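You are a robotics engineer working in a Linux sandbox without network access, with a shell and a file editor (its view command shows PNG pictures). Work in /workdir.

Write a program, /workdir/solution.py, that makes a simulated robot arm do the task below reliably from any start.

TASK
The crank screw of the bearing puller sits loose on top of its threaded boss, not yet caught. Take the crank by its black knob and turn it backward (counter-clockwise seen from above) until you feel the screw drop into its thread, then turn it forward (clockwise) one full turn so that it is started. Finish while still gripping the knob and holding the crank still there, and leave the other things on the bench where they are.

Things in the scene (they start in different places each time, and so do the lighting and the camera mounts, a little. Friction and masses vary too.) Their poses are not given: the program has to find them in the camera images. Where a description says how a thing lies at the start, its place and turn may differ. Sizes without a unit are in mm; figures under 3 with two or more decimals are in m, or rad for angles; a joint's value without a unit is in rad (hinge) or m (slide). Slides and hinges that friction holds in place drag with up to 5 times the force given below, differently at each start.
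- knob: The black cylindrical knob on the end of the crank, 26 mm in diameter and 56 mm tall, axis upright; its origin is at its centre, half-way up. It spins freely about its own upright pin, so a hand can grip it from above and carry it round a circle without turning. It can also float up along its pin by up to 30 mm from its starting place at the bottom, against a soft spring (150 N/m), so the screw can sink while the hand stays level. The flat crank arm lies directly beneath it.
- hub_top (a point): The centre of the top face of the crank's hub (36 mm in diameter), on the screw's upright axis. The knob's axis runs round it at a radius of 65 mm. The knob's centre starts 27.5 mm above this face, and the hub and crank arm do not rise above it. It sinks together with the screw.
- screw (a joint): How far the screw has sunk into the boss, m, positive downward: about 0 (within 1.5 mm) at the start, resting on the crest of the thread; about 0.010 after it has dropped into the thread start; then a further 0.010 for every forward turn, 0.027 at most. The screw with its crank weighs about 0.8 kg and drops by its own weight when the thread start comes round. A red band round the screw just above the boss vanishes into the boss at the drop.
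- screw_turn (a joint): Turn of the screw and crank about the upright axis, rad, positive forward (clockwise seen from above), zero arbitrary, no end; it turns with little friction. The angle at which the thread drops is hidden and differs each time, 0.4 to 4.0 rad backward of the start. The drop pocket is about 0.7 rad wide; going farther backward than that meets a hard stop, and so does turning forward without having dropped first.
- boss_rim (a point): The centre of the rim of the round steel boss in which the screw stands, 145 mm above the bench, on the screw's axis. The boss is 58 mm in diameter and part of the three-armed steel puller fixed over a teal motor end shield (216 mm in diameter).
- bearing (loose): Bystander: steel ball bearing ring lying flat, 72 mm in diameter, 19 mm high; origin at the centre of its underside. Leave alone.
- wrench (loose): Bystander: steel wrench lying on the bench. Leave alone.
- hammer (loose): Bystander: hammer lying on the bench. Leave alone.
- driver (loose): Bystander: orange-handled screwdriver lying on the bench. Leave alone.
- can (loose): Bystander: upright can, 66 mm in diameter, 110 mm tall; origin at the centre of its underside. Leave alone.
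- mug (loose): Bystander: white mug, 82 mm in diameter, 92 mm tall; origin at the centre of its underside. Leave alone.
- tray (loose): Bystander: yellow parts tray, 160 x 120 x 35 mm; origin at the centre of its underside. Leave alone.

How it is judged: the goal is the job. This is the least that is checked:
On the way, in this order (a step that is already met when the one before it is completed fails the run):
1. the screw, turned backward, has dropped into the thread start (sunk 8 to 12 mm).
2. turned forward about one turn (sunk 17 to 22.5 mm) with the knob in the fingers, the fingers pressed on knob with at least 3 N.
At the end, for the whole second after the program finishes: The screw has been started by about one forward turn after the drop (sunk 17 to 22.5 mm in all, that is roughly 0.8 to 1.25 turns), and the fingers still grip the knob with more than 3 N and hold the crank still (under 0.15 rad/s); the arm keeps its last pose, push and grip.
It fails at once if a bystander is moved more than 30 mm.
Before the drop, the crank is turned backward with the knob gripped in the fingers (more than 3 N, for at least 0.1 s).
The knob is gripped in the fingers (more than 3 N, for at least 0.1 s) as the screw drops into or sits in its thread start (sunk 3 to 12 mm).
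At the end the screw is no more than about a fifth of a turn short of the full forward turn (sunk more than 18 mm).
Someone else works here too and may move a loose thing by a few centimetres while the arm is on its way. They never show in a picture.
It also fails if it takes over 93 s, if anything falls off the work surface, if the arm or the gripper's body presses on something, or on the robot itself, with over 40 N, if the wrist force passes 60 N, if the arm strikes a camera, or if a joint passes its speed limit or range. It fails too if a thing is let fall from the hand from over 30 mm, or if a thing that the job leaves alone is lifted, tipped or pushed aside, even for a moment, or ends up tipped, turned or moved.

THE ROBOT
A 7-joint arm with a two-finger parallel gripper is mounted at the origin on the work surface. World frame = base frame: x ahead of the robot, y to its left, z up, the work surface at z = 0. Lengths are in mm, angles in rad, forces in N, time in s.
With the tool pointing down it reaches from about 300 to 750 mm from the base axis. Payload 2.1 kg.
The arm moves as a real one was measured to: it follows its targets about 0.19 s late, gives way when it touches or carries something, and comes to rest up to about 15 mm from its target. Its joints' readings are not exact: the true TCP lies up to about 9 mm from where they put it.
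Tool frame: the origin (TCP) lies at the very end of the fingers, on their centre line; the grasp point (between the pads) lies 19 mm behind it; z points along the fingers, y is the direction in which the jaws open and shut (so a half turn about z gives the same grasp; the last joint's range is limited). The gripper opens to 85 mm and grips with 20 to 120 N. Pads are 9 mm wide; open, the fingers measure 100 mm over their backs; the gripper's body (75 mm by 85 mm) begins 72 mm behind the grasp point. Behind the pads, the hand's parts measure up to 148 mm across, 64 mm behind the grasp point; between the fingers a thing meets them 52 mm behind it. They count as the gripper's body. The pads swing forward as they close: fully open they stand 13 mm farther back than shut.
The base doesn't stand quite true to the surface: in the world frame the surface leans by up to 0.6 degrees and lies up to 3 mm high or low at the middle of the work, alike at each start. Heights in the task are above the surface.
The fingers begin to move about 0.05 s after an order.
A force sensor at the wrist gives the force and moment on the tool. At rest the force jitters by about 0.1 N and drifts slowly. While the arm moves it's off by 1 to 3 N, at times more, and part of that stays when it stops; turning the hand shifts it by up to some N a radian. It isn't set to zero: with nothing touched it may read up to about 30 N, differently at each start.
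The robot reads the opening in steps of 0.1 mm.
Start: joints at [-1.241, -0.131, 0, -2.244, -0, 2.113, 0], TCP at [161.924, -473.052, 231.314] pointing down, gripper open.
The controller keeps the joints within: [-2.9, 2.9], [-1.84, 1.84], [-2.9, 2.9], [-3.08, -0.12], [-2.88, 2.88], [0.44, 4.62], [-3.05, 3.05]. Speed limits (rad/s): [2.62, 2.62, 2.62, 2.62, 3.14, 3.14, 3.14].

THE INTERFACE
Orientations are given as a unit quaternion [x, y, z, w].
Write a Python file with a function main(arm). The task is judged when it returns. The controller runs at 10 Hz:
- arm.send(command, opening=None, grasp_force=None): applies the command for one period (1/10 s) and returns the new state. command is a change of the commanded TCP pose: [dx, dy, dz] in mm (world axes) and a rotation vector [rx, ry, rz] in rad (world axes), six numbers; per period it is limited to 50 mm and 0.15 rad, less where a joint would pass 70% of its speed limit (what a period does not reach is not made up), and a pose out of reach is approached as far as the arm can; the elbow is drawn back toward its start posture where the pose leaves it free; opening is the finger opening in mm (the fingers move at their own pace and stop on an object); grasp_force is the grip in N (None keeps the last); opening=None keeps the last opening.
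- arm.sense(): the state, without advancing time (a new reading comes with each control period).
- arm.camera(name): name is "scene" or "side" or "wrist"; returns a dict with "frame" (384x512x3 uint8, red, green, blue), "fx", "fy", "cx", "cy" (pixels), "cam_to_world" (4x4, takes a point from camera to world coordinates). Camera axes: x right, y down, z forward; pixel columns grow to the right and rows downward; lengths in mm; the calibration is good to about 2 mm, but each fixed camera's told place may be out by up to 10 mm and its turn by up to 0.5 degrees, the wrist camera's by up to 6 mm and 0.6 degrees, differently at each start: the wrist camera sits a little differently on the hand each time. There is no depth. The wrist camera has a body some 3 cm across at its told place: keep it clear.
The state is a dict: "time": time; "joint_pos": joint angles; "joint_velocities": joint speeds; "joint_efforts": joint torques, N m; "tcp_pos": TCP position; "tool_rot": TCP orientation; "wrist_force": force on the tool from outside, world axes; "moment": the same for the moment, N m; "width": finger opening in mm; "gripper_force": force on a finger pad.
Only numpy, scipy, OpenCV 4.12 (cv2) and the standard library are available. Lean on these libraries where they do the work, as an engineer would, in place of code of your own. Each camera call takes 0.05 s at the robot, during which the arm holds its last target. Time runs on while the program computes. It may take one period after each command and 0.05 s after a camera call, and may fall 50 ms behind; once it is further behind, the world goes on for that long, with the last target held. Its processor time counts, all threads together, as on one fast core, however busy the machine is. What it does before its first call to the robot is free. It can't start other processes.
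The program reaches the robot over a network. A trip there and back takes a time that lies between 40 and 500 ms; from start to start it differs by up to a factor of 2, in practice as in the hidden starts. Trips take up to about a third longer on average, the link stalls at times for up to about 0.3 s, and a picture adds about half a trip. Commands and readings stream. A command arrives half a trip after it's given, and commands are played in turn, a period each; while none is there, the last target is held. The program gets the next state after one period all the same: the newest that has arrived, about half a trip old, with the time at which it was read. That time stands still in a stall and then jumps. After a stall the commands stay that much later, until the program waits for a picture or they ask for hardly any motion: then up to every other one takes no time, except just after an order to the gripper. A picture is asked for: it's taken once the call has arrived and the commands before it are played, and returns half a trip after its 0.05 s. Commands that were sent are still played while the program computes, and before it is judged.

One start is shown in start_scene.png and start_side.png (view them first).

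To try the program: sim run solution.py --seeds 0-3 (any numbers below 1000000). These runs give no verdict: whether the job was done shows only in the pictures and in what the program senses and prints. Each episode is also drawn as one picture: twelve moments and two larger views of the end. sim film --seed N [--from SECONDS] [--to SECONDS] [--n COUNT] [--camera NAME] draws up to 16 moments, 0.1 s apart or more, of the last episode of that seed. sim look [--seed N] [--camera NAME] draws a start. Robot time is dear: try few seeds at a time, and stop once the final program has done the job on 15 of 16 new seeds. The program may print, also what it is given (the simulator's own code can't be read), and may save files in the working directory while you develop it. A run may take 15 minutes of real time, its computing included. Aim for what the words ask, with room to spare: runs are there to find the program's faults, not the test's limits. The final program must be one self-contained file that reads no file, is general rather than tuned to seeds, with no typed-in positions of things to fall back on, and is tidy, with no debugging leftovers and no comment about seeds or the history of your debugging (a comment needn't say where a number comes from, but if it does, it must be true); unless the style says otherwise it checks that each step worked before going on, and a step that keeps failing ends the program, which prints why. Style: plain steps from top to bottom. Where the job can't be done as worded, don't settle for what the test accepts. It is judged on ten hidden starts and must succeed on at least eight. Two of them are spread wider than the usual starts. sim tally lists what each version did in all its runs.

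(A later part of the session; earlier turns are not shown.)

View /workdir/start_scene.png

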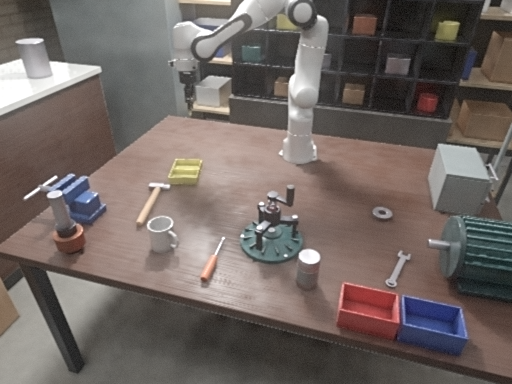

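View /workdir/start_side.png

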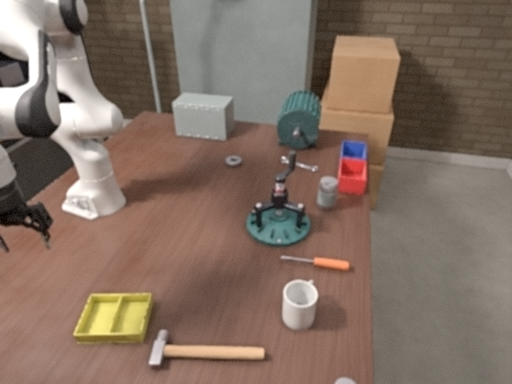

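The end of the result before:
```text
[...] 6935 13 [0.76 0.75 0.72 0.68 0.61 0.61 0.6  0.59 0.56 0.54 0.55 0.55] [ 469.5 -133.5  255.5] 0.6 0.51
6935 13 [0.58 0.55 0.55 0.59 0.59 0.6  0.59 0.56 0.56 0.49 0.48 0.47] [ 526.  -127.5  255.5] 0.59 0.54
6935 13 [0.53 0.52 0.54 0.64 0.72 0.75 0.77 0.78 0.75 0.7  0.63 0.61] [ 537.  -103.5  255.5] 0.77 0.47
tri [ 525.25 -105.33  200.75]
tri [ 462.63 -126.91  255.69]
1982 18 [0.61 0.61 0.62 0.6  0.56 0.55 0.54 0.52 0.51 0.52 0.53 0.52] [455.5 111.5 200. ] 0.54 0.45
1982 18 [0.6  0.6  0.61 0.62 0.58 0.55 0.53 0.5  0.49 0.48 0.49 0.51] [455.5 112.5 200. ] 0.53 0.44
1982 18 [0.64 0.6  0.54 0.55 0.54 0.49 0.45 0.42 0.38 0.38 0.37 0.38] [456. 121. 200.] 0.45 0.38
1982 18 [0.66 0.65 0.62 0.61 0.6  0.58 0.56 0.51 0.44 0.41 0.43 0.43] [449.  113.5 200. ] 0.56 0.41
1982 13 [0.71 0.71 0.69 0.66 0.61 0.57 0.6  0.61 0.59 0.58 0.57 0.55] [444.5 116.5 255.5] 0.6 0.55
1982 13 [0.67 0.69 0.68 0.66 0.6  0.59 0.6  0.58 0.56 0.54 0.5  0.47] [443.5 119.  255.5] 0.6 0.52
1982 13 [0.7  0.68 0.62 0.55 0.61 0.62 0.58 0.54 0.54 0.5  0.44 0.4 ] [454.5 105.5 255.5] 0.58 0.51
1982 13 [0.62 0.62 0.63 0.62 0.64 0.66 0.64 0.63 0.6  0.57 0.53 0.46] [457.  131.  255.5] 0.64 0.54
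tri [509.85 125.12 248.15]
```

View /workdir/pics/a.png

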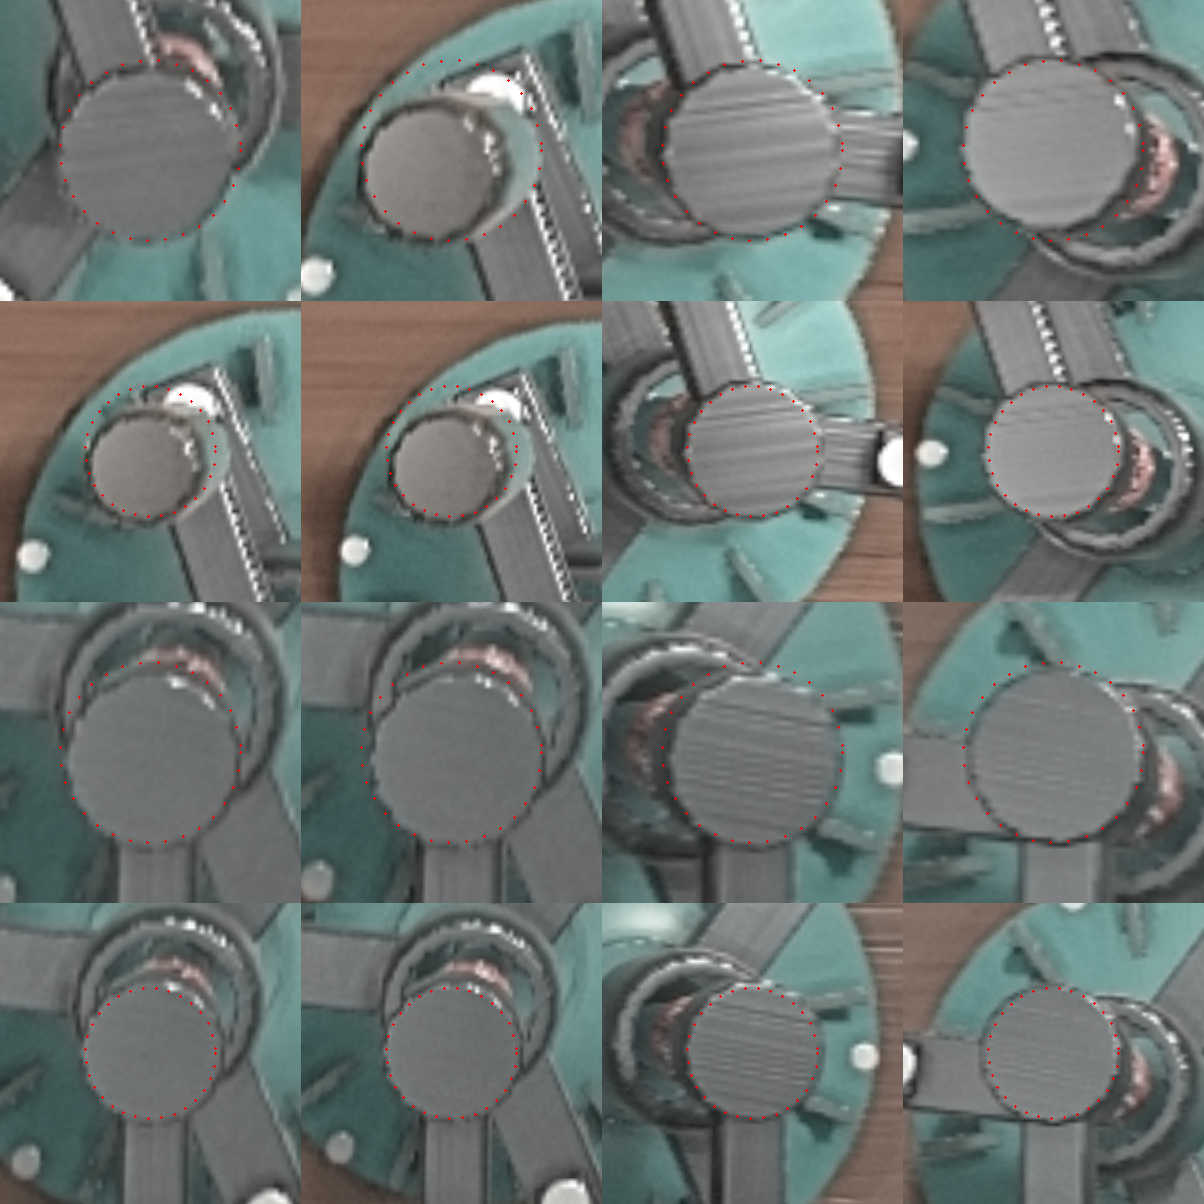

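```bash
cd /workdir; cat > part_vision.py <<'E'
"""Start the crank screw of a bearing puller: back until it drops, then one turn forward.

Units are mm, rad, N and s. Crank angles are world angles, so backward is positive.
"""
import cv2
import numpy as np
from scipy.ndimage import map_coordinates
from scipy.optimize import least_squares
from scipy.spatial.transform import Rotation

# The puller.
SHIELD_RADIUS = 108.0
BOSS_HEIGHT = 145.0
CRANK_RADIUS = 65.0
KNOB_DIAMETER = 26.0
KNOB_RISE = 55.5            # top of the knob above the top of the hub
HUB_FACE_RADIUS = 17.2      # the flat top faces, inside their bevels
KNOB_FACE_RADIUS = 11.8


class StepFailed(Exception):
    """A step did not work; the message says why."""


def radial(angle):
    return np.stack([np.cos(angle), np.sin(angle), np.zeros_like(angle)], -1)


def knob_top(hub, angle):
    return hub + CRANK_RADIUS * radial(angle) + [0, 0, KNOB_RISE]


# ---------------------------------------------------------------- seeing

def project(view, points):
    """Pixel positions of world points."""
    pose = np.asarray(view["cam_to_world"])
    p = (points - pose[:3, 3]) @ pose[:3, :3]
    return p[..., :2] / p[..., 2:] * [view["fx"], view["fy"]] + [view["cx"], view["cy"]]


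def plan_view(view, image, centre, half, step):
    """The image laid out on the level plane through centre, and each cell's world point."""
    ticks = np.arange(-half, half + step / 2, step)
    points = centre + np.stack(np.meshgrid(ticks, ticks, 0.0, indexing="ij"), -1)[:, :, 0]
    pixels = project(view, points).astype(np.float32)
    return cv2.remap(image, pixels, None, cv2.INTER_LINEAR), points


def find_shield(views):
    """Centre of the teal disc of the right size on which the fixed cameras agree."""
    step = 4.0
    r = step * np.hypot(*np.mgrid[-40:41, -40:41])
    disc, surround = r < SHIELD_RADIUS, (r > SHIELD_RADIUS + 17) & (r < SHIELD_RADIUS + 52)
    kernel = disc / disc.sum() - surround / surround.sum()
    scores = []
    for view in views:
        hsv = cv2.cvtColor(cv2.GaussianBlur(view["frame"], (3, 3), 0), cv2.COLOR_RGB2HSV)
        teal = cv2.inRange(hsv, (65, 35, 25), (102, 255, 255))
        plan, points = plan_view(view, teal, np.array([0.0, 0.0, 12.0]), 920, step)
        scores.append(cv2.filter2D(plan / 255.0, -1, kernel))
    score = (np.mean(scores, 0) + np.min(scores, 0)) / 2
    if score.max() < 0.15:
        raise StepFailed("the teal end shield is not to be seen")
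    return points.reshape(-1, 3)[score.argmax()] * [1, 1, 0]


def face_score(view, centre, radius, half, step):
    """How well each cell of a level plane does as the centre of a plain round face."""
    plan, points = plan_view(view, view["frame"].astype(np.float32), centre, half, step)
    plan = cv2.GaussianBlur(plan, (0, 0), 0.7 / step)
    gx = cv2.Sobel(plan, -1, 0, 1, scale=1 / (8 * step))
    gy = cv2.Sobel(plan, -1, 1, 0, scale=1 / (8 * step))
    xx, yy, xy = (gx * gx).sum(2), (gy * gy).sum(2), (gx * gy).sum(2)
    norm = xx + yy + 50.0
    n = int((radius + 2) / step)
    x, y = step * np.mgrid[-n:n + 1, -n:n + 1]
    rim = np.exp(-0.5 * ((np.hypot(x, y) - radius) / 0.6) ** 2)
    rim /= rim.sum()
    inside = np.hypot(x, y) < radius - 3
    twice = 2 * np.arctan2(y, x)
    along_rim = (cv2.filter2D((xx - yy) / norm, -1, rim * np.cos(twice))
                 + cv2.filter2D(2 * xy / norm, -1, rim * np.sin(twice)))
    clutter = cv2.filter2D((xx + yy) / (norm + 150.0), -1, inside / inside.sum())
    return along_rim - clutter, points


def match_crank(view, axis, angles):
    """For each crank angle, the best score of hub and knob as a pair, and the hub that gives it."""
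    step, half = 0.7, 112.0
    best, hubs = np.full(len(angles), -np.inf), np.zeros((len(angles), 3))
    for height in BOSS_HEIGHT + np.arange(25.0, 80.0, 5.0):
        hub_map, points = face_score(view, axis + [0, 0, height], HUB_FACE_RADIUS, 49.0, step)
        knob_map, _ = face_score(view, axis + [0, 0, height + KNOB_RISE], KNOB_FACE_RADIUS, half, step)
        likely = np.argsort(hub_map.ravel())[-60:]
        candidates = points.reshape(-1, 3)[likely]
        cells = (knob_top(candidates[:, None], angles) - axis + half) / step
        score = hub_map.ravel()[likely, None] + map_coordinates(knob_map, [cells[..., 0], cells[..., 1]], order=1)
        better = score.max(0) > best
        best[better], hubs[better] = score.max(0)[better], candidates[score.argmax(0)][better]
    return best, hubs


def find_crank(views, turns, axis):
    """Hub top and crank angle from wrist pictures taken with the hand turned different ways.

    The camera's mounting error turns with the hand, so the fit can tell it from the crank's place.
    """
    angles = np.linspace(-np.pi, np.pi, 720, endpoint=False)
    matches = [match_crank(view, axis, angles) for view in views]
    agreed = angles[sum(score for score, _ in matches).argmax()]
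    near = np.cos(angles - agreed) > np.cos(0.12)
    seen, guesses = [], []
    for view, (score, hubs) in zip(views, matches):
        i = np.where(near, score, -np.inf).argmax()
        guesses.append(hubs[i])
        seen.append(project(view, np.array([hubs[i], knob_top(hubs[i], angles[i])])))

    def misfit(p):
        faces = np.array([p[:3], knob_top(p[:3], p[3])])
        return np.ravel([project(view, faces + p[4] * radial(turn) + p[5] * radial(turn + np.pi / 2)) - pixels
                         for view, turn, pixels in zip(views, turns, seen)])

    fit = least_squares(misfit, np.r_[np.median(guesses, 0), agreed, 0, 0], loss="cauchy", x_scale="jac")
    errors = np.linalg.norm(fit.fun.reshape(-1, 2, 2), axis=2).max(1)
    if np.sum(errors > 3.0) > 1:
        raise StepFailed(f"the wrist pictures disagree about the crank by {errors.round(1)} pixels")
    return fit.x[:3], fit.x[3]
E
cat > t1.py <<'E'
import pickle,cv2,numpy as np,time
src=open('part_vision.py').read().replace("    if np.sum(errors","    print(fit.x,errors,[(round(s[near].max(),2),round(s[np.cos(angles-agreed)<.95].max(),2)) for s,_ in matches],np.array(guesses));globals()['SEEN']=seen\n    if np.sum(errors")
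exec(src)
np.set_printoptions(precision=2,suppress=True,legacy='1.25')
for t in (6935,1982):
    d=pickle.load(open(f'data/p1_{t}.pkl','rb'));t0=time.process_time()
    ax=find_shield(d[0].values());print(ax)
    print(find_crank([x['wrist'] for x in d[1:]],[0.,0.,1.57,-1.57],ax),time.process_time()-t0)
E
python3 t1.py
```

```text
[ 528. -116.    0.]
[ 530.55 -116.42  199.37   -2.84    4.68    1.47] [1.69 1.28 1.54 1.34] [(0.9, 0.55), (0.88, 0.59), (0.69, 0.53), (0.78, 0.94)] [[ 535.  -116.7  200. ]
 [ 535.  -114.6  200. ]
 [ 529.4 -110.4  195. ]
 [ 532.2 -120.9  200. ]]
(array([ 530.55, -116.42,  199.37]), -2.843419343369737) 1.70543244
[460. 116.   0.]
[452.93 118.14 202.12   0.01   3.27  -4.96] [1.6  1.68 0.65 3.29] [(1.09, 0.69), (1.06, 0.72), (0.94, 0.74), (1.09, 0.69)] [[455.1 111.8 205. ]
 [454.4 113.9 205. ]
 [458.6 122.3 200. ]
 [449.5 111.1 190. ]]
(array([452.93, 118.14, 202.12]), 0.011002528071666549) 1.6822683990000002
```

```bash
cd /workdir; cat > part_hand.py <<'E'


# ---------------------------------------------------------------- moving

class Hand:
    """The arm, with the pose it was last told and the state it last reported."""

    def __init__(self, arm):
        self.arm = arm
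        self.state = arm.sense()
        self.target = self.position
        self.target_turn = Rotation.from_quat(self.state["tool_rot"])
        self.force_zero = np.zeros(3)

    @property
    def position(self):
        return np.array(self.state["tcp_pos"], float)

    @property
    def force(self):
        return self.state["wrist_force"] - self.force_zero

    def step(self, shift=(0, 0, 0), twist=(0, 0, 0), **grip):
        self.target = self.target + shift
        self.target_turn = Rotation.from_rotvec(twist) * self.target_turn
        self.state = self.arm.send(np.r_[shift, twist], **grip)

    def wait(self, seconds):
        """Hold still, and return the mean force meanwhile."""
        forces = []
        for _ in range(round(seconds / PERIOD)):
            self.step()
            forces.append(self.force)
        return np.mean(forces, 0)

    def glide(self, shift, twist=(0, 0, 0), speed=200.0):
        """Move smoothly by a shift and a rotation vector, and let the arm catch up."""
        seconds = max(np.linalg.norm(shift) / speed, np.linalg.norm(twist) / 0.8, 0.4)
        for share in np.diff(1 - np.cos(np.linspace(0, np.pi, int(seconds / PERIOD) + 2))) / 2:
            self.step(share * np.array(shift), share * np.array(twist))
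        self.wait(0.8)

    def move(self, position, turn, speed=200.0):
        self.glide(position - self.target, (pointing_down(turn) * self.target_turn.inv()).as_rotvec(), speed)

    def trim(self, position, turn, tolerance, tries):
        """Take out what the arm falls short of a pose; return the distance that is left."""
        for _ in range(tries):
            shift = position - self.position
            twist = (pointing_down(turn) * Rotation.from_quat(self.state["tool_rot"]).inv()).as_rotvec()
            if np.linalg.norm(shift) < tolerance and np.linalg.norm(twist) < 0.015:
                break
            self.glide(0.8 * shift, 0.6 * twist)
            print('trim',position-self.position,twist*57)
        return np.linalg.norm(position - self.position)


def pointing_down(turn):
    return Rotation.from_euler("xz", [np.pi, turn])

PERIOD=0.1
E
cat > logger.py <<'E'


_main=main
def main(arm):
    import pickle
    np.set_printoptions(precision=2,suppress=True)
    L=dict(steps=[],cams=[])
    class A:
        def sense(s): return arm.sense()
        def send(s,c,**k):
            r=arm.send(c,**k);L['steps'].append((np.array(c),k,r));return r
        def camera(s,n):
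            r=arm.camera(n);L['cams'].append((len(L['steps']),n,r));return r
    tag=abs(int(arm.sense()['wrist_force'][0]*1000));print('tag',tag)
    try: _main(A())
    finally:
        for n in('scene','side','wrist'):A().camera(n)
        pickle.dump(L,open('data/log_%d.pkl'%tag,'wb'))
E
cat > exp.py <<'E'
def main(arm):
    hand=Hand(arm)
    axis=find_shield([arm.camera(n) for n in('scene','side')])
    hover=BOSS_HEIGHT+165
    hand.glide([0,0,hover+20-hand.target[2]])
    views=[];turns=[]
    for turn,ahead,left in ((-1.4,40,-20),(0.,100,-20),(1.4,40,-20),(0.,0,-20),(0.,40,40)):
        hand.move(axis+ahead*radial(turn)+left*radial(turn+np.pi/2)+[0,0,hover],turn)
        views.append(arm.camera('wrist'));turns.append(turn)
    hub,a=find_crank(views,turns,axis);print(axis,hub,a,hand.state['time'])
    top=knob_top(hub,a)
    hand.step(opening=60)
    hand.move(top+[0,0,20],0.);hand.trim(top+[0,0,20],0.,2,2)
    arm.camera('wrist')
    g=top-[0,0,32]
    hand.glide(g-hand.position,speed=40);print(hand.trim(g,0.,1,5))
    arm.camera('wrist')
    hand.force_zero=hand.wait(.4)
    hand.step(opening=0,grasp_force=60);hand.wait(1.5);print(hand.state['width'],hand.state['gripper_force'],hand.force,hand.position-g)
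    for n in('scene','side','wrist'):arm.camera(n)
    for i in range(25):
        hand.step([0,0,.06*(hand.force[2]-6)])
    def crank(a,rate,n,press,lim):
        for i in range(n):
            d=rate*.1*min(1,(i+1)/8);f=hand.force
            hand.step(65*(radial(a+d)-radial(a))+.04*(f@radial(a))*radial(a)+[0,0,np.clip(.05*(f[2]-press),-.3,.5) if press and hand.position[2]>g[2]-4 else 0]);a+=d
            if -np.sign(rate)*f@radial(a+np.pi/2)>lim or np.linalg.norm(f)>30: print('stop',i);break
        return a
    a=crank(a,.3,170,6,9)
    hand.wait(1.)
    for n in('scene','side','wrist'):arm.camera(n)
    p=hand.position-hub;lead=(a-np.arctan2(p[1],p[0])+np.pi)%(2*np.pi)-np.pi
    a=crank(a,-.6,int((6.28+.35+lead)/.06+3.5),0,25)
    hand.wait(1.)
E
cat part_vision.py part_hand.py exp.py logger.py > probe2.py; sim run probe2.py --seeds 2-3
```

```text
seed 2: ran (59.64 s, 1.9 s of it while the program computed)
  peaks (forces smoothed over 0.04 s; joint_speed as a share of its limit): {'wrist_N': 13.36, 'joint_speed': 0.36}
  printed:
    tag 518
    [ 588. -108.    0.] [ 583.52 -118.31  202.35] -2.2465964406318144 15.2333
    trim [-0.93 -0.39  0.93] [ 0.48 -1.3   0.62]
    trim [ 2.59 -0.86 -0.49] [ 0.43 -0.32  0.2 ]
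    trim [ 2.01 -0.63  0.38] [ 0.19 -0.09  0.07]
    trim [ 1.8  -0.57  0.74] [ 0.08 -0.01  0.03]
    trim [ 0.26 -0.08  0.4 ] [0.04 0.01 0.01]
    0.4833258319110588
    23.381 61.33447005187918 [-0.37  0.17  0.66] [0.77 0.19 0.17]
    stop 87
seed 3: stopped at 18.53 s: the program stopped with an error, or used up its computing time (18.53 s, 1.74 s of it while the program computed)
  peaks (forces smoothed over 0.04 s; joint_speed as a share of its limit): {'wrist_N': 1.95, 'joint_speed': 0.37}
  printed:
    Traceback (most recent call last):
      File "/workdir/probe2.py", line 238, in main
        try: _main(A())
             ~~~~~^^^^^
      File "/workdir/probe2.py", line 199, in main
        hub,a=find_crank(views,turns,axis);print(axis,hub,a,hand.state['time'])
              ~~~~~~~~~~^^^^^^^^^^^^^^^^^^
      File "/workdir/probe2.py", line 127, in find_crank
        raise StepFailed(f"the wrist pictures disagree about the crank by {errors.round(1)} pixels")
    program.StepFailed: the wrist pictures disagree about the crank by [ 0.6 18.2  1.4  2.9  3.1] pixels
    tag 6290
seed 2 drawn, picture: /workdir/pics/film_5_2.png
seed 3 drawn, picture: /workdir/pics/film_5_3.png
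2 run
```

```bash
cd /workdir; cat > plot.py <<'E'
import pickle,sys,cv2,numpy as np
from scipy.optimize import least_squares
def plot(tag):
    L=pickle.load(open(f'data/log_{tag}.pkl','rb'));S=L['steps']
    i0=[i for i,s in enumerate(S) if s[1].get('opening')==0][-1]
    P=np.array([s[2]['tcp_pos'] for s in S]);F=np.array([s[2]['wrist_force'] for s in S]);F=F-F[i0-3:i0].mean(0)
    C=np.cumsum([s[0][:3] for s in S],0)+P[0];W=np.array([s[2]['width'] for s in S])[i0+12:]
    P,F,C=P[i0+12:],F[i0+12:],C[i0+12:]
    c=least_squares(lambda c:np.linalg.norm(P[:,:2]-c[:2],axis=1)-c[2],np.r_[P[:,:2].mean(0),65]).x;print(tag,'circle',c)
    a=np.unwrap(np.arctan2(P[:,1]-c[1],P[:,0]-c[0]));print('back',a.max()-a[0],'fwd',a.max()-a[-1])
    ch=dict(ang=[a],Fz=[F[:,2]],Fr_Ft=[F[:,0]*np.cos(a)+F[:,1]*np.sin(a),-F[:,0]*np.sin(a)+F[:,1]*np.cos(a)],z_zcmd=[P[:,2],C[:,2]],r=[np.linalg.norm(X[:,:2]-c[:2],axis=1) for X in(P,C)],w=[W])
    im=np.full((160*len(ch),900,3),255,np.uint8)
    for k,(n,ys) in enumerate(ch.items()):
        lo,hi=np.min(ys),np.max(ys)+1e-6
        for v in np.linspace(lo,hi,5):
            y=int(k*160+150-(v-lo)/(hi-lo)*135);cv2.line(im,(50,y),(900,y),(220,)*3);cv2.putText(im,'%.1f'%v,(0,y),0,.4,0)
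        for j in range(0,len(a),50):x=int(50+j*840/(len(a)-1));cv2.line(im,(x,k*160),(x,k*160+160),(220,)*3)
        for y,col in zip(ys,[(255,0,0),(0,0,255)]): cv2.polylines(im,[np.c_[np.linspace(50,890,len(y)),k*160+150-(y-lo)/(hi-lo)*135].astype(np.int32)],False,col)
        cv2.putText(im,n,(60,k*160+13),0,.5,0)
    return im
cv2.imwrite('pics/plot.png',np.hstack([plot(t) for t in sys.argv[1:]]))
E
python3 plot.py 518
cat > t2.py <<'E'
import pickle,cv2,numpy as np,time
src=open('part_vision.py').read().replace("    if np.sum(errors > 3.0) > 1","    print(fit.x,errors,[(round(s[near].max(),2),round(s[np.cos(angles-agreed)<.95].max(),2)) for s,_ in matches],np.array(guesses),fit.fun.reshape(-1,4));globals()['SEEN']=seen\n    if 0")
exec(src)
np.set_printoptions(precision=2,suppress=True,legacy='1.25')
rows=[]
for t in (518,6290):
    d=[c[2] for c in pickle.load(open(f'data/log_{t}.pkl','rb'))['cams']]
    ax=find_shield(d[:2]);print(ax)
    print(find_crank(d[2:7],[-1.4,0.,1.4,0.,0.],ax));o=[]
    for v,s in zip(d[2:7],SEEN):
        m=s.mean(0);im=cv2.resize(cv2.getRectSubPix(v['frame'],(130,130),tuple(m)),None,fx=3,fy=3,interpolation=cv2.INTER_CUBIC)[...,::-1].copy()
        for p in s: cv2.circle(im,tuple(((p-m)*3+195).astype(int)),2,(0,0,255),-1)
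        o.append(im)
    rows.append(np.hstack(o))
    if t==518: cv2.imwrite('pics/b.png',np.vstack([np.hstack([d[i]['frame'][...,::-1] for i in r]) for r in ((6,7,8),(9,10,11),(12,13,14),(15,16,17))]))
cv2.imwrite('pics/a.png',np.vstack(rows))
E
python3 t2.py
```

View /workdir/pics/plot.png

View /workdir/pics/a.png

View /workdir/pics/b.png

```text
518 circle [ 580.85160756 -114.7947986    65.38051857]
back 1.9354551223659933 fwd 6.510405498192715
[ 588. -108.    0.]
[ 583.52 -118.31  202.35   -2.25    4.08    2.29] [1.09 3.06 2.62 1.45 0.87] [(0.79, 0.5), (0.52, 0.65), (0.87, 0.47), (0.79, 0.53), (0.83, 0.53)] [[ 586.6 -123.4  200. ]
 [ 587.3 -115.7  200. ]
 [ 581.7 -115.   190. ]
 [ 588.  -116.4  195. ]
 [ 587.3 -117.1  200. ]] [[ 0.09 -1.09 -0.31 -0.27]
 [-0.47  0.13 -2.75  1.33]
 [ 0.29  2.52  2.47 -0.87]
 [ 0.2   1.44 -1.3  -0.09]
 [ 0.54  0.68  0.33 -0.51]]
(array([ 583.52, -118.31,  202.35]), -2.2465964406318144)
[536. 188.   0.]
[536.42 188.08 202.24   2.29   0.68  -0.03] [ 0.57 18.2   1.42  2.95  3.11] [(0.99, 0.56), (0.61, 0.85), (0.76, 0.64), (0.8, 0.59), (0.92, 0.65)] [[536.7 187.3 205. ]
 [539.5 185.9 220. ]
 [535.3 188.7 200. ]
 [536.  188.  210. ]
 [536.  190.1 210. ]] [[-0.22 -0.53  0.16  0.28]
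 [ 2.82 -1.32  6.53 16.99]
 [-1.29  0.6   0.59 -0.46]
 [ 0.1  -0.92  0.07  2.95]
 [-0.36  0.03 -2.52  1.81]]
(array([536.42, 188.08, 202.24]), 2.288297857139862)
```

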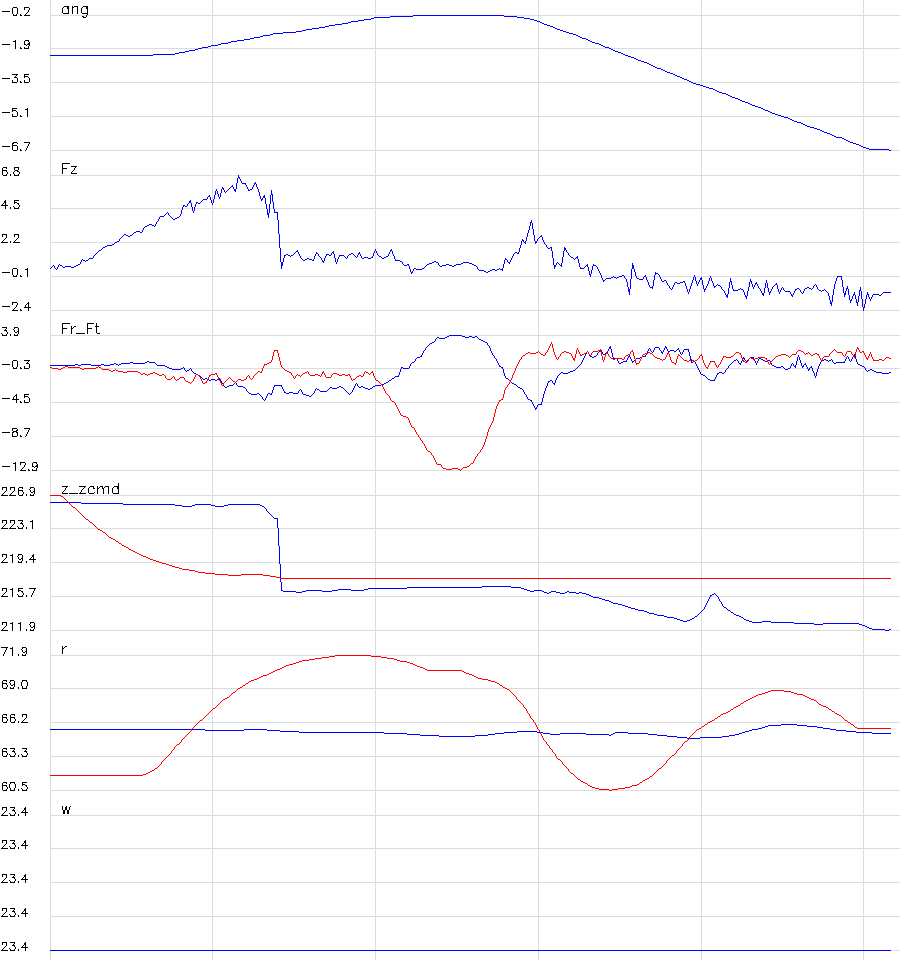

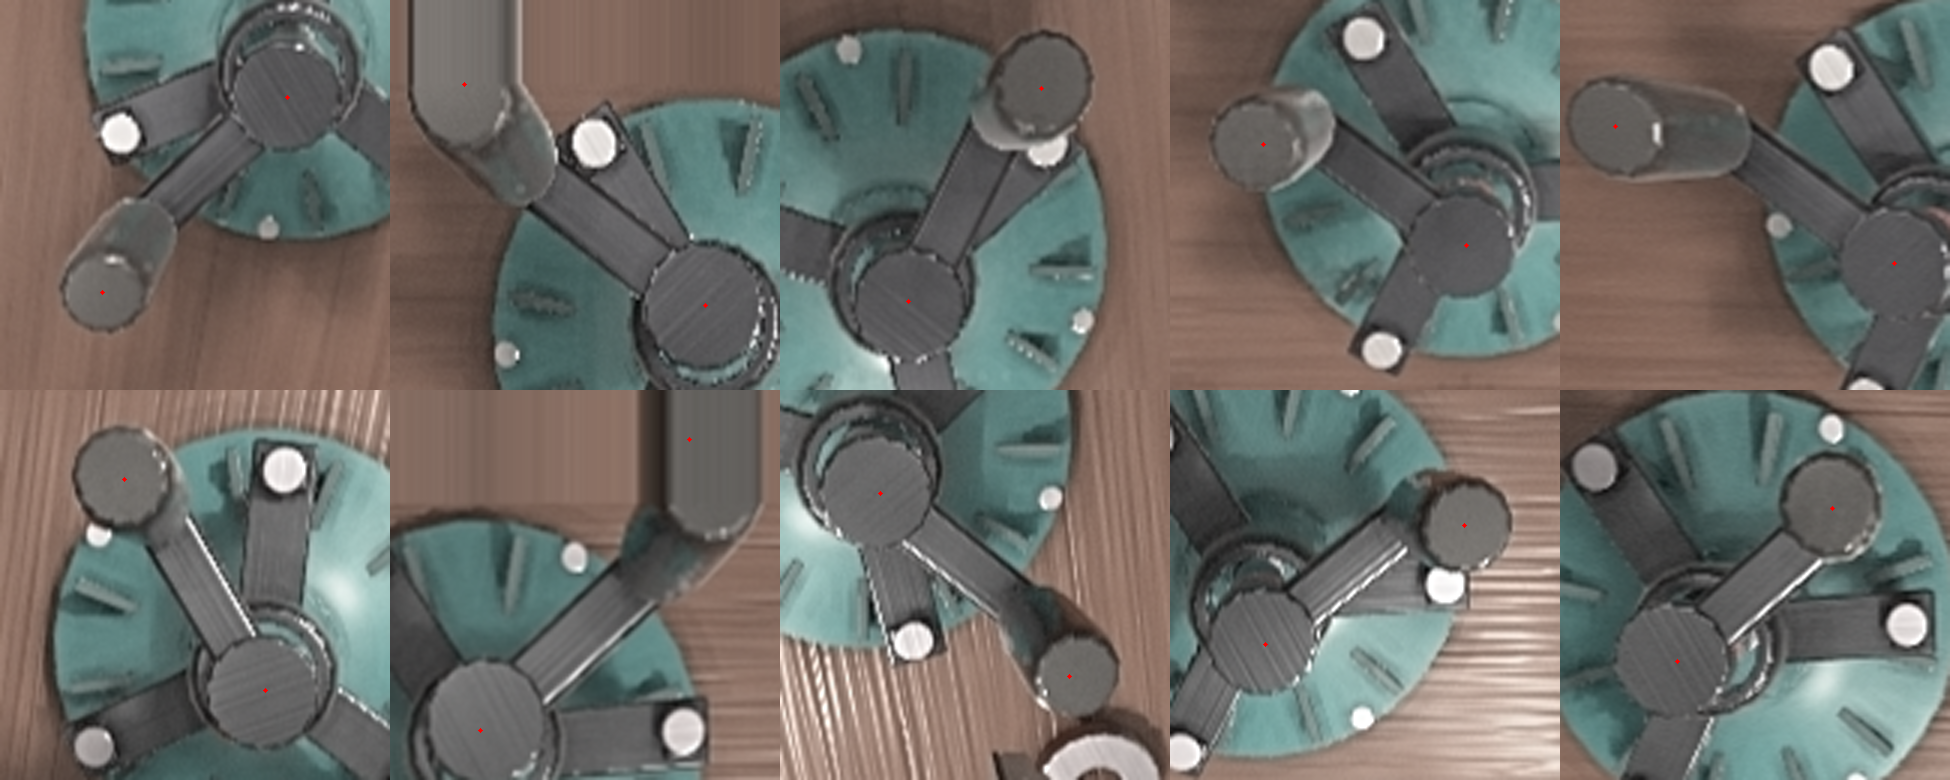

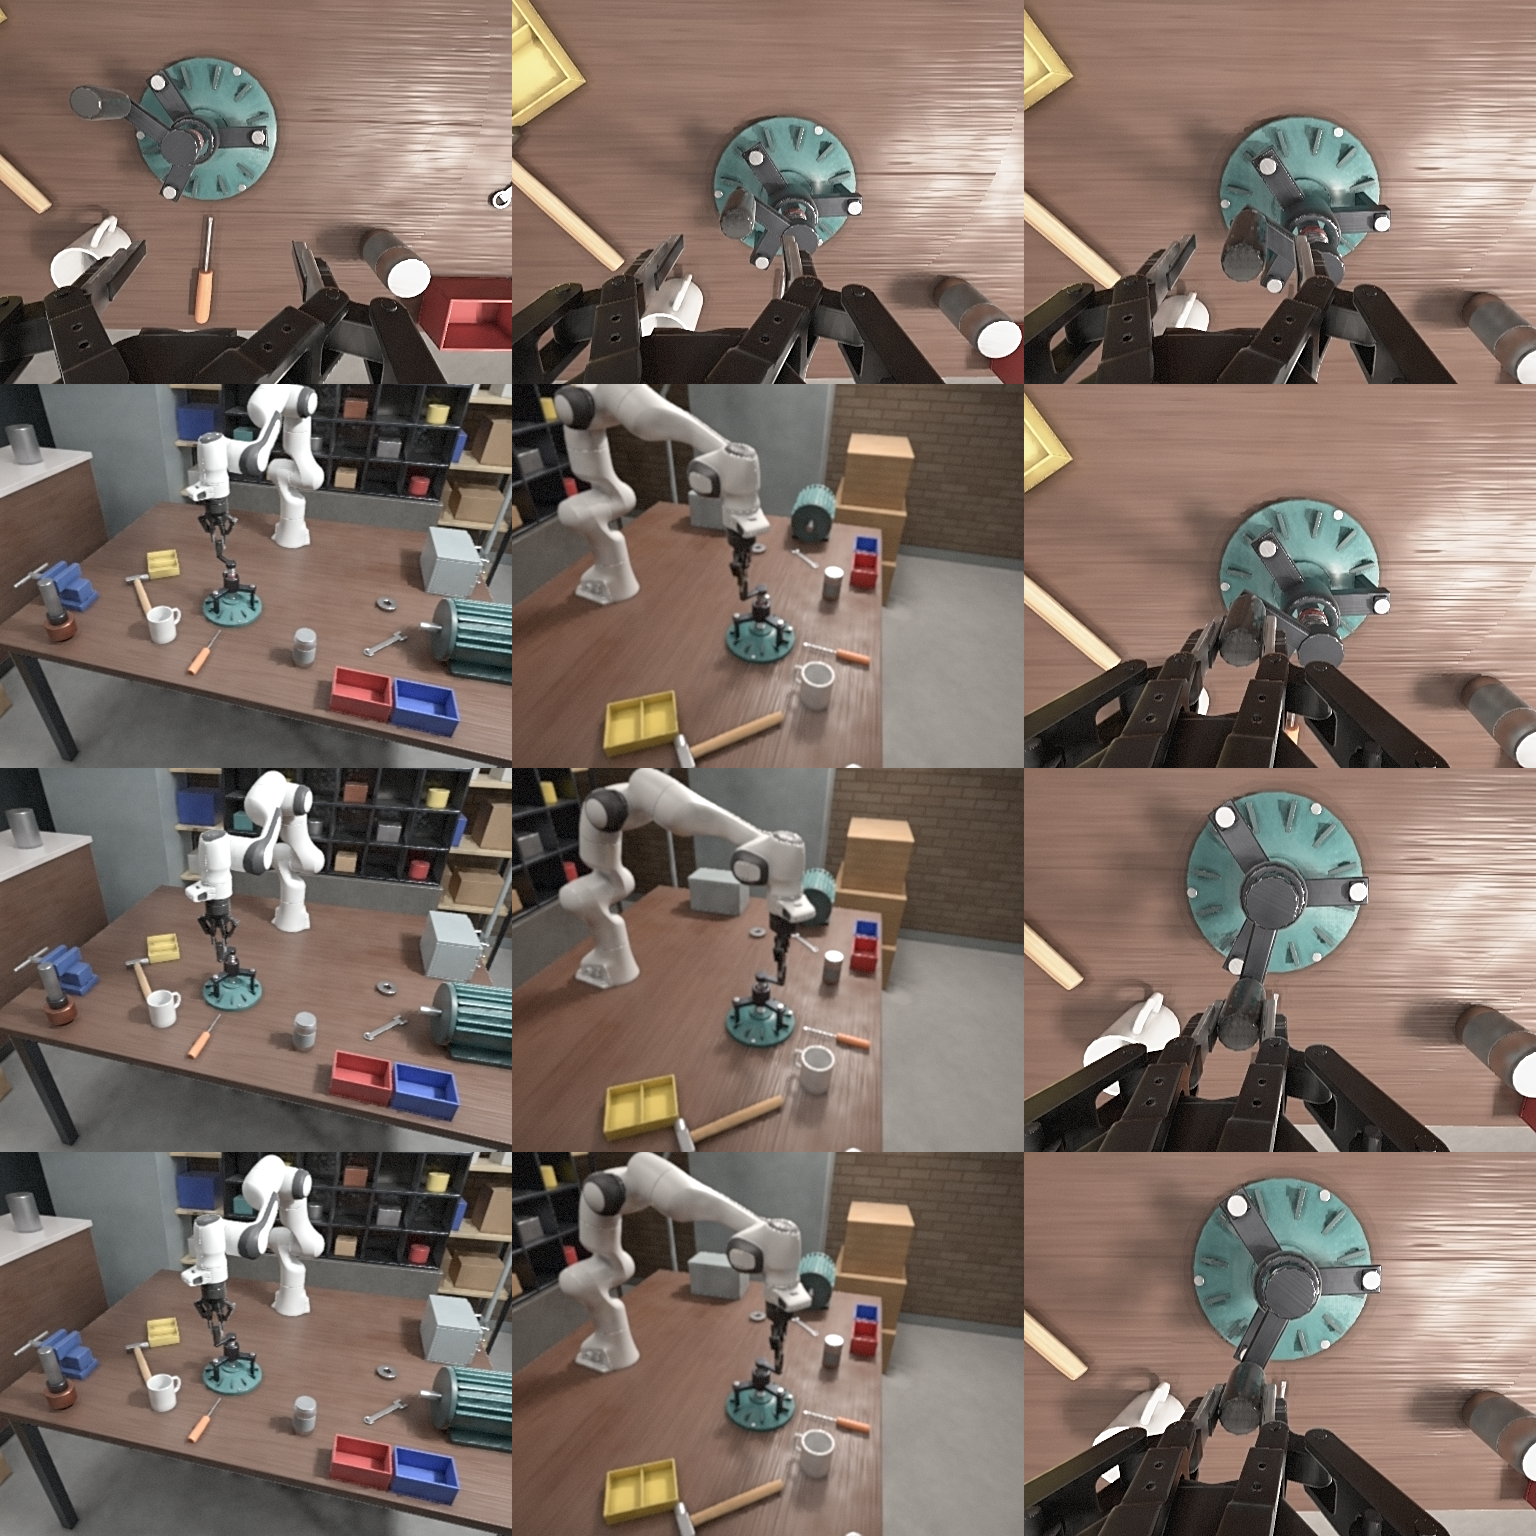

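```bash
cd /workdir; python3 - <<'E'
v=open('part_vision.py').read();h=open('part_hand.py').read()
v=v.replace('''Units are mm''','''The hand leans lightly on the knob all the while, so its height tells how far the screw has sunk.
Units are mm''')
v=v.replace('''KNOB_FACE_RADIUS = 11.8
''','''KNOB_FACE_RADIUS = 11.8
DROP = 10.0
PITCH = 10.0
MOST_BACKWARD = 4.7         # the far end of the farthest drop pocket

# The way of working.
PERIOD = 0.1
HOVER_HEIGHT = BOSS_HEIGHT + 170.0
GRIP_DEPTH = 33.0           # finger ends below the top of the knob
GRIP_FORCE = 60.0
LEAN_FORCE = 7.0
BLOCKED_FORCE = 18.0
# Wrist pictures: the hand's turn, and how far ahead and to the left of the screw it stands.
VIEWPOINTS = [(-1.5, 35, 30), (-1.5, 35, -70), (0.0, 35, -70), (1.5, 35, -70), (1.5, 35, 30), (0.0, 35, 30)]
''')
v=v.replace("np.sum(errors > 3.0) > 1","np.sum(errors > 5.0) > 2")
h=h.replace("            print('trim',position-self.position,twist*57)\n","").replace("\nPERIOD=0.1\n","")
rest='''

class Crank:
    """The crank with its knob in the fingers, and its angle and depth as the hand feels them."""

    def __init__(self, hand, hub, angle):
        self.hand, self.hub = hand, hub
        self.target_angle = self.start_angle = angle
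        self.lean()
        self.crest_height = hand.position[2]

    @property
    def angle(self):
        x, y, _ = self.hand.position - self.hub
        return self.target_angle + np.angle(complex(x, y) * np.exp(-1j * self.target_angle))

    @property
    def sunk(self):
        return self.crest_height - self.hand.position[2]

    def step(self, turn=0.0, sink=0.0):
        """One period along the circle, giving way along the crank arm and leaning on the knob."""
        force, outward = self.hand.force, radial(self.angle)
        shift = CRANK_RADIUS * (radial(self.target_angle + turn) - radial(self.target_angle))
        shift += 0.04 * (force @ outward) * outward
        shift[2] = np.clip(0.08 * (force[2] - LEAN_FORCE), -0.6, 0.6) - sink
        self.target_angle += turn
        self.hand.step(shift)
        if not holds_knob(self.hand):
            raise StepFailed("the knob slipped out of the fingers")

    def lean(self):
        """Come down until the knob has borne the hand's push for half a second."""
        borne = 0
        for _ in range(80):
            self.step()
            borne = borne + 1 if self.hand.force[2] > LEAN_FORCE / 2 else 0
            if borne == 5:
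                return
        raise StepFailed("the knob does not bear a light push")

    def turn_to(self, angle, speed, pitch=0.0, until_sunk=np.inf):
        """Turn to an angle, or until sunk far enough, and come to rest. Back off if blocked."""
        rate, acceleration = 0.0, 0.8
        while abs(angle - self.target_angle) > 1e-3 and self.sunk < until_sunk:
            left = angle - self.target_angle
            if np.linalg.norm(self.hand.force[:2]) > BLOCKED_FORCE:
                lead = self.target_angle - self.angle
                for _ in range(5):
                    self.step(-lead / 5)
                break
            rate = min(rate + acceleration * PERIOD, speed, np.sqrt(2 * acceleration * abs(left)))
            turn = np.clip(left, -rate * PERIOD, rate * PERIOD)
            self.step(turn, -pitch * turn / (2 * np.pi))
        self.hand.wait(0.5)
        self.lean()


def holds_knob(hand):
    return abs(hand.state["width"] - KNOB_DIAMETER) < 7 and hand.state["gripper_force"] > 10


# ---------------------------------------------------------------- the steps

def survey(hand, axis, heading):
    """Rise, take wrist pictures from round about the puller, and find the crank in them."""
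    hand.glide([0, 0, HOVER_HEIGHT - hand.target[2]])
    views, turns = [], []
    for turn, ahead, left in VIEWPOINTS:
        turn += heading
        hand.move(axis + ahead * radial(turn) + left * radial(turn + np.pi / 2) + [0, 0, HOVER_HEIGHT], turn)
        views.append(hand.arm.camera("wrist"))
        turns.append(turn)
    return find_crank(views, turns, axis)


def grip_knob(hand, top, heading):
    """Lower the open fingers round the knob and close them."""
    above, grasp = top + [0, 0, 20], top - [0, 0, GRIP_DEPTH]
    hand.step(opening=65)
    hand.move(above, heading)
    hand.trim(above, heading, tolerance=3.0, tries=2)
    hand.force_zero += hand.wait(0.3)
    shift = grasp - hand.position
    for _ in range(16):
        hand.step(shift / 16)
        if np.linalg.norm(hand.force) > 10:
            raise StepFailed("the fingers met something on the way down to the knob")
    hand.wait(0.8)
    if hand.trim(grasp, heading, tolerance=1.2, tries=4) > 4:
        raise StepFailed("the hand does not come to rest at the knob")
    hand.force_zero += hand.wait(0.4)
    hand.step(opening=0, grasp_force=GRIP_FORCE)
    hand.wait(1.6)
    if not holds_knob(hand):
        raise StepFailed(f"the fingers missed the knob and stand {hand.state['width']:.1f} mm apart")


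def take_crank(hand):
    """Find the crank and grip its knob; a second try looks from other directions."""
    for swivel in (0.0, 0.4):
        try:
            axis = find_shield([hand.arm.camera(name) for name in ("scene", "side")])
            heading = np.arctan2(axis[1], axis[0]) + swivel
            hub, angle = survey(hand, axis, heading)
            grip_knob(hand, knob_top(hub, angle), heading)
            print(f"Gripped the knob: hub at {hub.round(1)} mm, crank at {angle:.2f} rad.")
            return Crank(hand, hub, angle)
        except StepFailed as reason:
            print(f"No hold on the crank: {reason}.")
            hand.step(opening=85)
            hand.wait(0.8)
    raise StepFailed("could not take the crank in two tries")


def turn_back_until_drop(crank):
    """Turn backward until the hand sinks with the screw; return the angle of the thread start."""
    for _ in range(3):
        crank.turn_to(crank.start_angle + MOST_BACKWARD, speed=0.3, until_sunk=DROP / 2)
        if abs(crank.sunk - DROP) < 3:
            print(f"The screw dropped {crank.sunk:.1f} mm; turned back {crank.angle - crank.start_angle:.2f} rad.")
            return
    raise StepFailed(f"no drop into the thread was felt; the screw has sunk {crank.sunk:.1f} mm")


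def turn_forward_once(crank):
    """Make one full turn forward, and check that the thread drew the screw in."""
    start = crank.angle
    goal = start - 2 * np.pi
    for _ in range(3):
        crank.turn_to(crank.target_angle + goal - crank.angle, speed=0.6, pitch=PITCH)
        if abs(crank.angle - goal) < 0.15:
            break
    turns = (start - crank.angle) / (2 * np.pi)
    if abs(turns - 1) > 0.1 or abs(crank.sunk - DROP - PITCH) > 2.0:
        raise StepFailed(f"after {turns:.2f} turns forward the screw has sunk {crank.sunk:.1f} mm")
    print(f"The screw is started: {turns:.2f} turns forward, sunk {crank.sunk:.1f} mm.")


def main(arm):
    hand = Hand(arm)
    try:
        crank = take_crank(hand)
        turn_back_until_drop(crank)
        turn_forward_once(crank)
    except StepFailed as reason:
        print(f"Stopped: {reason}.")
    hand.wait(1.0)
'''
open('solution.py','w').write(v+h+rest)
E
cat solution.py logger.py > dev.py; sim run dev.py --seeds 3-5
```

```text
seed 3: ran (62.71 s, 2.24 s of it while the program computed)
  peaks (forces smoothed over 0.04 s; joint_speed as a share of its limit): {'wrist_N': 11.33, 'joint_speed': 0.39}
  printed:
    tag 6290
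    Gripped the knob: hub at [536.2 187.9 202.3] mm, crank at 2.29 rad.
    The screw dropped 10.7 mm; turned back 2.07 rad.
    The screw is started: 1.00 turns forward, sunk 20.6 mm.
seed 4: ran (60.23 s, 2.26 s of it while the program computed)
  peaks (forces smoothed over 0.04 s; joint_speed as a share of its limit): {'wrist_N': 13.52, 'joint_speed': 0.39}
  printed:
    tag 15672
    Gripped the knob: hub at [504.1  54.2 194.7] mm, crank at -2.80 rad.
    The screw dropped 9.6 mm; turned back 2.62 rad.
    The screw is started: 1.00 turns forward, sunk 19.4 mm.
seed 5: ran (56.36 s, 2.23 s of it while the program computed)
  peaks (forces smoothed over 0.04 s; joint_speed as a share of its limit): {'wrist_N': 12.28, 'joint_speed': 0.39}
  printed:
    tag 3046
    Gripped the knob: hub at [524.2  51.1 198.5] mm, crank at -0.44 rad.
    The screw dropped 9.6 mm; turned back 0.84 rad.
    The screw is started: 1.00 turns forward, sunk 19.3 mm.
seed 3 drawn, picture: /workdir/pics/film_8_3.png
seed 4 drawn, picture: /workdir/pics/film_8_4.png
seed 5 drawn, picture: /workdir/pics/film_8_5.png
3 run
```

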